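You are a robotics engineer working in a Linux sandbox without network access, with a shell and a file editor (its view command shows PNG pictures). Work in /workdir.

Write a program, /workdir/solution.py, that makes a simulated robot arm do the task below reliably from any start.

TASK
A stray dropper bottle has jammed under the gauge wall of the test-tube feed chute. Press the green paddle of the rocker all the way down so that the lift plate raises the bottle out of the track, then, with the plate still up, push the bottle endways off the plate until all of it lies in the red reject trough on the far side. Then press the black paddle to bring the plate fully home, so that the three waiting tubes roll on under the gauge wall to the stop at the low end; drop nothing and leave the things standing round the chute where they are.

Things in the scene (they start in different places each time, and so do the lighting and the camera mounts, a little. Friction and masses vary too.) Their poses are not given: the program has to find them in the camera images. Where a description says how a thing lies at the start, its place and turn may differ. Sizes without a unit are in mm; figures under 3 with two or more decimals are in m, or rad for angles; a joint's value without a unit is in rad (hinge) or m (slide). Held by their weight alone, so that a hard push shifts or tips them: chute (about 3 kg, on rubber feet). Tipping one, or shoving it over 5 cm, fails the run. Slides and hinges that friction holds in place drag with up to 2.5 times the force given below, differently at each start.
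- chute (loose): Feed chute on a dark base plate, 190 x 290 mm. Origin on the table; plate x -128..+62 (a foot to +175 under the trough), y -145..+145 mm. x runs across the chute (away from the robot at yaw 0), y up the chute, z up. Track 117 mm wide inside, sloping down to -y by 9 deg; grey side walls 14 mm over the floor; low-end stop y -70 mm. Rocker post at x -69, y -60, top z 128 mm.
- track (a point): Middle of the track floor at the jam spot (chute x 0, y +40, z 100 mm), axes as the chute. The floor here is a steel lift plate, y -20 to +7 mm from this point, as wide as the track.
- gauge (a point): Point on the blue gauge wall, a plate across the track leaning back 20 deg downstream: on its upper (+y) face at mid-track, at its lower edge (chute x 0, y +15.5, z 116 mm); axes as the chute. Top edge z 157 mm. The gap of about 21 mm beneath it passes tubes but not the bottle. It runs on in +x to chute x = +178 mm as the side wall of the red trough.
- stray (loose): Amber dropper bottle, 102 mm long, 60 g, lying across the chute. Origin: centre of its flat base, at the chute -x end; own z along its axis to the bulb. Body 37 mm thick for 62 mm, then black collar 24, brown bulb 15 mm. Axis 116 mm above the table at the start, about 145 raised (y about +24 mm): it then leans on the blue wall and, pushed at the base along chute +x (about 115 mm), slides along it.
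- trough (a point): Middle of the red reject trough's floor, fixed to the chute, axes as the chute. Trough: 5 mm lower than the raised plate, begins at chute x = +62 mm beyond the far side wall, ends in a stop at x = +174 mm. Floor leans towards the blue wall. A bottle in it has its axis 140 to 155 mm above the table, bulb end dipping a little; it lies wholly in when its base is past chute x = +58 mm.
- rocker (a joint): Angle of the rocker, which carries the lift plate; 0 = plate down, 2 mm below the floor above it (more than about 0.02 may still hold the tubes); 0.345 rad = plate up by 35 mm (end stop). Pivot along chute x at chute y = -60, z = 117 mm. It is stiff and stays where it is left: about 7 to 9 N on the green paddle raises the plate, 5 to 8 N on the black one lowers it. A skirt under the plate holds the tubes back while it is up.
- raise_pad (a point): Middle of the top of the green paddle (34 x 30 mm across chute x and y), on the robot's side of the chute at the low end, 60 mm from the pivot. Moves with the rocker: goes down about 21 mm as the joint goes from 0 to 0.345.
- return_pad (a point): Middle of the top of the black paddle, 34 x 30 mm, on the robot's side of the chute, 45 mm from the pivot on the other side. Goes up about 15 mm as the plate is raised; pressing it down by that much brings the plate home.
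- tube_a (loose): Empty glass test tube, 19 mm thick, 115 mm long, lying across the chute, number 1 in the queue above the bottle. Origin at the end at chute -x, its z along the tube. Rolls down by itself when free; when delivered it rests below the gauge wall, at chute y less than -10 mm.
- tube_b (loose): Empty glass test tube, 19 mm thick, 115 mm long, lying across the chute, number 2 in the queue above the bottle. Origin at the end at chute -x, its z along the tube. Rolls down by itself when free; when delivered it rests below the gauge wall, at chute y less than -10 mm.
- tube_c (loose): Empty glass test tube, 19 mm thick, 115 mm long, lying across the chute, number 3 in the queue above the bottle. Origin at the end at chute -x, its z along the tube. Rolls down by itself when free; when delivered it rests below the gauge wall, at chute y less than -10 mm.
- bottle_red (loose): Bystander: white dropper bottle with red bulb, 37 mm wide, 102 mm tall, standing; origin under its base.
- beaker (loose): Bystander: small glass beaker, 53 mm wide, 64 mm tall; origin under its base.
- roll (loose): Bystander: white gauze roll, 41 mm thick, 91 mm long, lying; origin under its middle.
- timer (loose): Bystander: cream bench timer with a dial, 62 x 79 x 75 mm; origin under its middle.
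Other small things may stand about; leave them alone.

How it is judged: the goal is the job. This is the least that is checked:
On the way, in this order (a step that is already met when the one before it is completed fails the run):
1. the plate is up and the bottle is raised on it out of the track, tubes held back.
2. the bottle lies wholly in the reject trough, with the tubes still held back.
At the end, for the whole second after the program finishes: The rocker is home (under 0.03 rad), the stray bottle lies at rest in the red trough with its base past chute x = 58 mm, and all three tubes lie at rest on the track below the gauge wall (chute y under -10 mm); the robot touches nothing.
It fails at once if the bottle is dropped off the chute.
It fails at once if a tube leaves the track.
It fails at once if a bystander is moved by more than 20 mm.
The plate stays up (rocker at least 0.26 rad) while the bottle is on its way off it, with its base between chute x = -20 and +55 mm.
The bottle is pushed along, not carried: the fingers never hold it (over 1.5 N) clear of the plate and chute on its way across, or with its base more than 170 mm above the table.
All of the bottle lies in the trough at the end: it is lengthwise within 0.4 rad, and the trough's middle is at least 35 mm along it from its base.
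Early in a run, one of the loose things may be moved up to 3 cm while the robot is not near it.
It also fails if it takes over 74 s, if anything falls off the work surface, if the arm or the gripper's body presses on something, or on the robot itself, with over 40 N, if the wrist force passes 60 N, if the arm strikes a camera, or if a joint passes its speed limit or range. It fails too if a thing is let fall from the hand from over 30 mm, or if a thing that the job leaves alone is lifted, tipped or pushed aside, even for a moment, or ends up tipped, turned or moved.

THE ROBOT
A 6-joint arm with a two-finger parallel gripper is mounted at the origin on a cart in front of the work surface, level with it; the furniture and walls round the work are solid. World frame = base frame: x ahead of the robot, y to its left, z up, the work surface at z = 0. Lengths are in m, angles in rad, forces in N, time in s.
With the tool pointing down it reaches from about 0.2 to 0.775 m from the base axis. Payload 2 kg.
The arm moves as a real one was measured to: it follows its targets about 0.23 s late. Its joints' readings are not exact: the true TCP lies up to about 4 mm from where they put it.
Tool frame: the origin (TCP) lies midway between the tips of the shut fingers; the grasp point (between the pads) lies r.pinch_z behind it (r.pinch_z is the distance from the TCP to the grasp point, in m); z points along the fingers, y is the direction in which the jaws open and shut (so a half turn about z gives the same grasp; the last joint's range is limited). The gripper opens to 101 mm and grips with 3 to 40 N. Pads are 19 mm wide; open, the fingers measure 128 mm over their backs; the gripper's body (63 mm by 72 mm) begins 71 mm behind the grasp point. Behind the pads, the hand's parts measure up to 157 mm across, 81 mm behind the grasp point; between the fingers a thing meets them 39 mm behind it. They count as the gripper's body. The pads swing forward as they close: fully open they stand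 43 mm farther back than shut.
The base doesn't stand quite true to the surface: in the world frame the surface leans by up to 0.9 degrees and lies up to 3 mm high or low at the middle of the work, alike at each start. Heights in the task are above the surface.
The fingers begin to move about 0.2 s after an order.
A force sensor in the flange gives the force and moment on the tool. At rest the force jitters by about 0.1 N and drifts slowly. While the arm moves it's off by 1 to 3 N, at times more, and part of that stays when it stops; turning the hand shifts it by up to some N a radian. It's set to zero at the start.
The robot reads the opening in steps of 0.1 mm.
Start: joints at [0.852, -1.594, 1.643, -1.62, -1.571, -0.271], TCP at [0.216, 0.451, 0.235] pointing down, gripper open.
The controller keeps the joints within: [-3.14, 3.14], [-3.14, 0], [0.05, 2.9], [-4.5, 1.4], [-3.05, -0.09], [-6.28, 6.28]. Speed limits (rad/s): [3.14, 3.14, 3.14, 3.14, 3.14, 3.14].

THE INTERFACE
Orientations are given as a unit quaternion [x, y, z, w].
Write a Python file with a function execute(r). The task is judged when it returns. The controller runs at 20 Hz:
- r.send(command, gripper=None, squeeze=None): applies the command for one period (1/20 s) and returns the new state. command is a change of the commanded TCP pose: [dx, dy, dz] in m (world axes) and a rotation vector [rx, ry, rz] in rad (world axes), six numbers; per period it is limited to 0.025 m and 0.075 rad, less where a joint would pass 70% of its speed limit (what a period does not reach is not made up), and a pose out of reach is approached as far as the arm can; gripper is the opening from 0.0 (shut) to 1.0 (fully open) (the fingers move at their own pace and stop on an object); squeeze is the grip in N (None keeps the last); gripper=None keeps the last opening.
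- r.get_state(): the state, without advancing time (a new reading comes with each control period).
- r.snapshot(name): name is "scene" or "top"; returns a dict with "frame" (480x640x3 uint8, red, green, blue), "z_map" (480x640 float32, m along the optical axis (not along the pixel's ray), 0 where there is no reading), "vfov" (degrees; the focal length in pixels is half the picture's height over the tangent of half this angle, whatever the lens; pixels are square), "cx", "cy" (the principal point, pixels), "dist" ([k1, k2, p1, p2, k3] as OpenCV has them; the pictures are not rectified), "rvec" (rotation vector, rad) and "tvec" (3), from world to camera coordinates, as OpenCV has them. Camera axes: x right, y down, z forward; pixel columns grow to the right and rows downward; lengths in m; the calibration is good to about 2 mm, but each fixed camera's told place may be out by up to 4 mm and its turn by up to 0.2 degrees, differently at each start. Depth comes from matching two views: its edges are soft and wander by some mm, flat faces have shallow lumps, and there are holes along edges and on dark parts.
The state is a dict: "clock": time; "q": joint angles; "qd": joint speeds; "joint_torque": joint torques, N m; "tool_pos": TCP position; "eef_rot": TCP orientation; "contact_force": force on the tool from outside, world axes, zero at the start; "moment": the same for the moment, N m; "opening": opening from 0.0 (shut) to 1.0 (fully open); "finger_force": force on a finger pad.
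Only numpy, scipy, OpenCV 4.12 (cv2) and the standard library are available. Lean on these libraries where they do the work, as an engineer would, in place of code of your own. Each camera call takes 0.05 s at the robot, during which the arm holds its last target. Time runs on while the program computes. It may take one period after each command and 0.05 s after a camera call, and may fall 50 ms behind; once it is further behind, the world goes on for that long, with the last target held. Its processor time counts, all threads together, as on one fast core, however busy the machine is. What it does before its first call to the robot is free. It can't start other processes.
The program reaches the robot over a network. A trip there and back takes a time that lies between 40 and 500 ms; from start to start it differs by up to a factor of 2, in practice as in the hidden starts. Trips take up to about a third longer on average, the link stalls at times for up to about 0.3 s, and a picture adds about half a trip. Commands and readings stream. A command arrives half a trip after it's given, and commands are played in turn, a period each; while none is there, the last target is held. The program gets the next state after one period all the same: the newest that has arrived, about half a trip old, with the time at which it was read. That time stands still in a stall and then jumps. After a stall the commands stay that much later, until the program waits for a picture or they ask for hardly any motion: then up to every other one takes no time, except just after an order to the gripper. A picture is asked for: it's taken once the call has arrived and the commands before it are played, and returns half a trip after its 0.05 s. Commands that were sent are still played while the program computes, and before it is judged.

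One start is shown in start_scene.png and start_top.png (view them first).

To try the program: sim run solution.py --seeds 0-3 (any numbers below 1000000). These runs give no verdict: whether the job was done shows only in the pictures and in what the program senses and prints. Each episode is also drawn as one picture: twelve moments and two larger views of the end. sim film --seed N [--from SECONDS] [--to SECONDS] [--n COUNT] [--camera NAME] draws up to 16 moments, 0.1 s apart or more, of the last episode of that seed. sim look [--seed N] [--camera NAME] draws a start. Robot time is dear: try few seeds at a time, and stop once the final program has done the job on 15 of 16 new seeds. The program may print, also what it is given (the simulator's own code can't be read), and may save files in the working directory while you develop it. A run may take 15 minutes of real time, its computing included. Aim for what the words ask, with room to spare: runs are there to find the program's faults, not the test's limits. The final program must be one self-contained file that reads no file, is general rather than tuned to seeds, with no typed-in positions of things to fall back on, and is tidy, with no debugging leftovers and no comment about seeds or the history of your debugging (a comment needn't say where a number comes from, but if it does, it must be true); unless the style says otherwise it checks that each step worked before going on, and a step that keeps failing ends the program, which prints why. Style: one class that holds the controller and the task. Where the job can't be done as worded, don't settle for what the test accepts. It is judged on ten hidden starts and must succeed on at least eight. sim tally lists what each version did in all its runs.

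View /workdir/start_scene.png

View /workdir/start_top.png

```bash
cd /workdir; ls -la; sim --help; sim run --help; sim look --help; sim film --help; nproc; python3 -c "import matplotlib; print(matplotlib.__version__)"
```

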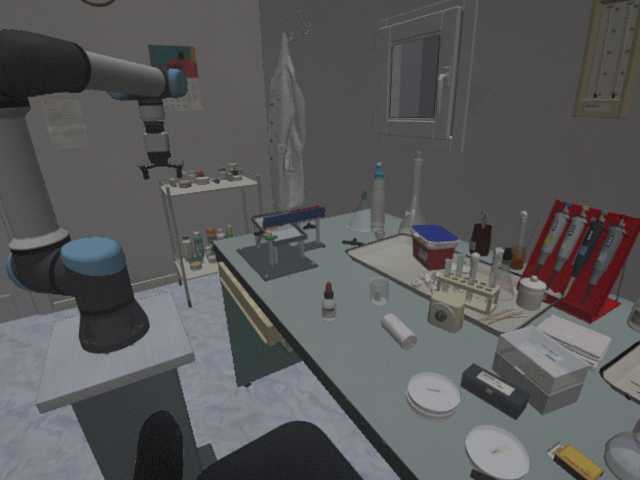

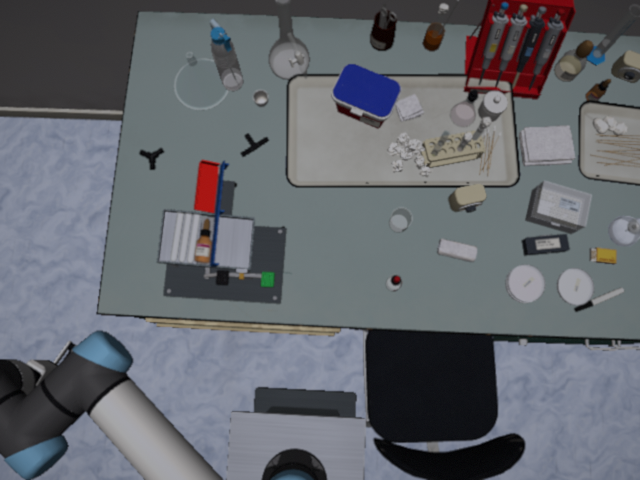

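```text
total 804
drwxr-xr-x  3 agent agent   4096 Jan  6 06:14 .
drwxr-xr-x 23 root  root    4096 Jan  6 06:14 ..
drwxr-xr-x  2 agent agent   4096 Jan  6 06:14 pics
-rw-r--r--  1 agent agent 467489 Jan  1  1970 start_scene.png
-rw-r--r--  1 agent agent 338325 Jan  1  1970 start_top.png
usage: sim [-h] {run,look,film,tally} ...

positional arguments:
  {run,look,film,tally}

options:
  -h, --help            show this help message and exit
usage: sim run [-h] [--seeds SEEDS] [--film] program

positional arguments:
  program

options:
  -h, --help     show this help message and exit
  --seeds SEEDS
  --film
usage: sim look [-h] [--seed SEED] [--camera CAMERA]

options:
  -h, --help       show this help message and exit
  --seed SEED
  --camera CAMERA
usage: sim film [-h] [--seed SEED] [--from START] [--to STOP] [--n N]
                [--camera CAMERA]

options:
  -h, --help       show this help message and exit
  --seed SEED
  --from START
  --to STOP
  --n N
  --camera CAMERA
4
Traceback (most recent call last):
  File "<string>", line 1, in <module>
    import matplotlib; print(matplotlib.__version__)
    ^^^^^^^^^^^^^^^^^
ModuleNotFoundError: No module named 'matplotlib'
```

```bash
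cd /workdir; mkdir -p data; cat > grab.py <<'E'
import numpy as np, pickle, time, os
def execute(r):
    s=r.get_state(); print(s, r.pinch_z, [a for a in dir(r) if not a.startswith('_')])
    out={'state':s}
    for n in ['top','scene']:
        out[n]=[r.snapshot(n) for i in range(3)]
        print(r.get_state()['clock'])
    print({k:v for k,v in out['top'][0].items() if k not in('frame','z_map')})
    print({k:v for k,v in out['scene'][0].items() if k not in('frame','z_map')})
    pickle.dump(out,open('data/g_%d.pkl'%int(time.time()*1000),'wb'))
E
sim run grab.py --seeds 0-5; ls data pics
```

```text
seed 0: ran (2.32 s)
  peaks (forces smoothed over 0.04 s; joint_speed as a share of its limit): {'wrist_N': 0.02, 'joint_speed': 0.0}
  printed:
    {'clock': 0.0, 'q': array([ 0.8517  , -1.5939  ,  1.6434  , -1.6203  , -1.5708  , -0.271308]), 'qd': array([ 0.00114748, -0.00033572, -0.00092416, -0.00143719, -0.0009875 ,
           -0.00037   ]), 'joint_torque': array([ 2.66279794e-02, -2.09191275e+01, -2.25107854e+01, -2.45209219e+00,
           -3.56020758e-03,  1.90792488e-02]), 'tool_pos': array([0.21647926, 0.45069954, 0.23499387]), 'eef_rot': array([8.46455249e-01, 5.32459868e-01, 2.28533570e-06, 1.23428466e-06]), 'contact_force': array([0., 0., 0.]), 'moment': array([-5.97932999e-05, -8.41310832e-04,  5.08917672e-04]), 'finger_force': 0.0, 'opening': 1.0003174603174603} 0.015 ['Unreachable', 'get_state', 'pinch_z', 'send', 'snapshot']
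    0.475
    0.9833
    {'vfov': 45.04620764301166, 'cx': 317.67880195788865, 'cy': 228.29153908534775, 'dist': array([-0.07697337,  0.        ,  0.        ,  0.        ,  0.        ]), 'rvec': array([ 2.11331093, -2.11817029,  0.22758281]), 'tvec': array([-0.00505441,  0.57990195,  1.30029052])}
    {'vfov': 70.53864857364444, 'cx': 319.34895332067276, 'cy': 242.12343473970273, 'dist': array([-0.05327624,  0.        ,  0.        ,  0.        ,  0.        ]), 'rvec': array([ 1.89756946, -0.54640485,  0.33016834]), 'tvec': array([-0.48252642,  0.20495118,  0.81417018])}
seed 1: ran (2.47 s)
  peaks (forces smoothed over 0.04 s; joint_speed as a share of its limit): {'wrist_N': 0.02, 'joint_speed': 0.0}
  printed:
    {'clock': 0.0, 'q': array([ 0.8517  , -1.5939  ,  1.6434  , -1.6203  , -1.5708  , -0.271296]), 'qd': array([-0.0001736 ,  0.00059555, -0.0006424 , -0.00072161,  0.00268866,
            0.0012969 ]), 'joint_torque': array([  0.03696548, -20.98163828, -22.4871916 ,  -2.44501277,
             0.04911739,   0.0444033 ]), 'tool_pos': array([0.21647926, 0.45069954, 0.23499387]), 'eef_rot': array([8.46458444e-01, 5.32454790e-01, 2.28534310e-06, 1.23427095e-06]), 'contact_force': array([0., 0., 0.]), 'moment': array([0.00975127, 0.00650047, 0.00367439]), 'finger_force': 0.0, 'opening': 1.0003174603174603} 0.015 ['Unreachable', 'get_state', 'pinch_z', 'send', 'snapshot']
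    0.5333
    1.1167
    {'vfov': 45.04620764301166, 'cx': 317.67880195788865, 'cy': 228.29153908534775, 'dist': array([-0.07697337,  0.        ,  0.        ,  0.        ,  0.        ]), 'rvec': array([ 2.11207204, -2.15065358,  0.20801373]), 'tvec': array([-0.01637674,  0.54970858,  1.31078136])}
    {'vfov': 70.53864857364444, 'cx': 319.34895332067276, 'cy': 242.12343473970273, 'dist': array([-0.05327624,  0.        ,  0.        ,  0.        ,  0.        ]), 'rvec': array([ 1.90679692, -0.5349486 ,  0.35753374]), 'tvec': array([-0.50189098,  0.20439459,  0.78835239])}
seed 2: ran (2.68 s)
  peaks (forces smoothed over 0.04 s; joint_speed as a share of its limit): {'wrist_N': 0.02, 'joint_speed': 0.0}
  printed:
    {'clock': 0.0, 'q': array([ 0.8517  , -1.5939  ,  1.6434  , -1.6203  , -1.5708  , -0.271296]), 'qd': array([-4.11832830e-04, -5.97200182e-04,  2.20379933e-03,  4.71692976e-05,
            1.76298653e-03, -1.77472195e-03]), 'joint_torque': array([ 2.67992309e-02, -2.10236587e+01, -2.25126483e+01, -2.45304251e+00,
            7.65330034e-04, -3.43275578e-02]), 'tool_pos': array([0.21647926, 0.45069954, 0.23499387]), 'eef_rot': array([8.46458444e-01, 5.32454790e-01, 2.28534310e-06, 1.23427095e-06]), 'contact_force': array([0., 0., 0.]), 'moment': array([-0.00014969,  0.00141665,  0.00106828]), 'finger_force': 0.0, 'opening': 1.0003174603174603} 0.015 ['Unreachable', 'get_state', 'pinch_z', 'send', 'snapshot']
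    0.625
    1.3167
    {'vfov': 45.04620764301166, 'cx': 317.67880195788865, 'cy': 228.29153908534775, 'dist': array([-0.07697337,  0.        ,  0.        ,  0.        ,  0.        ]), 'rvec': array([ 2.09052415, -2.14181587,  0.21450925]), 'tvec': array([-0.00520632,  0.56405033,  1.32976502])}
    {'vfov': 70.53864857364444, 'cx': 319.34895332067276, 'cy': 242.12343473970273, 'dist': array([-0.05327624,  0.        ,  0.        ,  0.        ,  0.        ]), 'rvec': array([ 1.91846149, -0.52505436,  0.3583447 ]), 'tvec': array([-0.49421637,  0.18800733,  0.81915476])}
seed 3: ran (2.64 s)
  peaks (forces smoothed over 0.04 s; joint_speed as a share of its limit): {'wrist_N': 0.02, 'joint_speed': 0.0}
  printed:
    {'clock': 0.0, 'q': array([ 0.8517  , -1.5939  ,  1.6434  , -1.6203  , -1.5708  , -0.271296]), 'qd': array([-0.00072645,  0.0012133 ,  0.00119802,  0.00042745,  0.00022802,
           -0.0013261 ]), 'joint_torque': array([-1.30993128e-02, -2.10942573e+01, -2.25233878e+01, -2.39956101e+00,
            2.32604840e-02, -6.82515769e-03]), 'tool_pos': array([0.21647926, 0.45069954, 0.23499387]), 'eef_rot': array([8.46458444e-01, 5.32454790e-01, 2.28534310e-06, 1.23427095e-06]), 'contact_force': array([0., 0., 0.]), 'moment': array([-0.00767663,  0.00120237,  0.00585209]), 'finger_force': 0.0, 'opening': 1.0003174603174603} 0.015 ['Unreachable', 'get_state', 'pinch_z', 'send', 'snapshot']
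    0.6083
    1.2833
    {'vfov': 45.04620764301166, 'cx': 317.67880195788865, 'cy': 228.29153908534775, 'dist': array([-0.07697337,  0.        ,  0.        ,  0.        ,  0.        ]), 'rvec': array([ 2.10933068, -2.13562686,  0.20239709]), 'tvec': array([-0.01025815,  0.56289242,  1.32870078])}
    {'vfov': 70.53864857364444, 'cx': 319.34895332067276, 'cy': 242.12343473970273, 'dist': array([-0.05327624,  0.        ,  0.        ,  0.        ,  0.        ]), 'rvec': array([ 1.91806758, -0.48674727,  0.36275734]), 'tvec': array([-0.48887741,  0.19267421,  0.81312854])}
seed 4: ran (2.44 s)
  peaks (forces smoothed over 0.04 s; joint_speed as a share of its limit): {'wrist_N': 0.02, 'joint_speed': 0.0}
  printed:
    {'clock': 0.0, 'q': array([ 0.8517  , -1.5939  ,  1.6434  , -1.6203  , -1.5708  , -0.271296]), 'qd': array([-1.66190564e-05,  7.11167130e-04,  4.45567535e-04, -1.49484192e-03,
           -2.76317375e-04,  8.44276837e-05]), 'joint_torque': array([ 1.84856856e-02, -2.10606458e+01, -2.25236013e+01, -2.43413824e+00,
           -4.18669130e-02, -2.60752661e-02]), 'tool_pos': array([0.21647926, 0.45069954, 0.23499387]), 'eef_rot': array([8.46458444e-01, 5.32454790e-01, 2.28534310e-06, 1.23427095e-06]), 'contact_force': array([0., 0., 0.]), 'moment': array([ 0.00136178, -0.00254697,  0.01191858]), 'finger_force': 0.0, 'opening': 1.0003174603174603} 0.015 ['Unreachable', 'get_state', 'pinch_z', 'send', 'snapshot']
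    0.525
    1.1
    {'vfov': 45.04620764301166, 'cx': 317.67880195788865, 'cy': 228.29153908534775, 'dist': array([-0.07697337,  0.        ,  0.        ,  0.        ,  0.        ]), 'rvec': array([ 2.03700958, -2.18749552,  0.22987894]), 'tvec': array([0.01485085, 0.58649805, 1.29231877])}
    {'vfov': 70.53864857364444, 'cx': 319.34895332067276, 'cy': 242.12343473970273, 'dist': array([-0.05327624,  0.        ,  0.        ,  0.        ,  0.        ]), 'rvec': array([ 1.93945377, -0.53864017,  0.3572999 ]), 'tvec': array([-0.49941569,  0.19415287,  0.80055223])}
seed 5: ran (2.73 s)
  peaks (forces smoothed over 0.04 s; joint_speed as a share of its limit): {'wrist_N': 0.02, 'joint_speed': 0.0}
  printed:
    {'clock': 0.0, 'q': array([ 0.8517  , -1.5939  ,  1.6434  , -1.6203  , -1.5708  , -0.271308]), 'qd': array([ 7.11282388e-04,  2.27497129e-03,  5.75849952e-05, -2.34719386e-03,
            1.19420567e-03, -4.00038849e-04]), 'joint_torque': array([ 2.32009757e-02, -2.11480157e+01, -2.25713487e+01, -2.41216654e+00,
           -5.46614055e-02,  2.22045985e-02]), 'tool_pos': array([0.21647926, 0.45069954, 0.23499387]), 'eef_rot': array([8.46455249e-01, 5.32459868e-01, 2.28533570e-06, 1.23428466e-06]), 'contact_force': array([0., 0., 0.]), 'moment': array([-0.01147033, -0.00403424, -0.00097858]), 'finger_force': 0.0, 'opening': 1.0003174603174603} 0.015 ['Unreachable', 'get_state', 'pinch_z', 'send', 'snapshot']
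    0.6583
    1.375
    {'vfov': 45.04620764301166, 'cx': 317.67880195788865, 'cy': 228.29153908534775, 'dist': array([-0.07697337,  0.        ,  0.        ,  0.        ,  0.        ]), 'rvec': array([ 2.07269581, -2.1478655 ,  0.23457965]), 'tvec': array([-0.0013263 ,  0.57331342,  1.32522715])}
    {'vfov': 70.53864857364444, 'cx': 319.34895332067276, 'cy': 242.12343473970273, 'dist': array([-0.05327624,  0.        ,  0.        ,  0.        ,  0.        ]), 'rvec': array([ 1.87937926, -0.55065283,  0.36162056]), 'tvec': array([-0.49217302,  0.2289254 ,  0.77639546])}
6 run
data:
g_1799216135459.pkl
g_1799216136140.pkl
g_1799216137294.pkl
g_1799216139200.pkl
g_1799216152351.pkl
g_1799216152987.pkl

pics:
```

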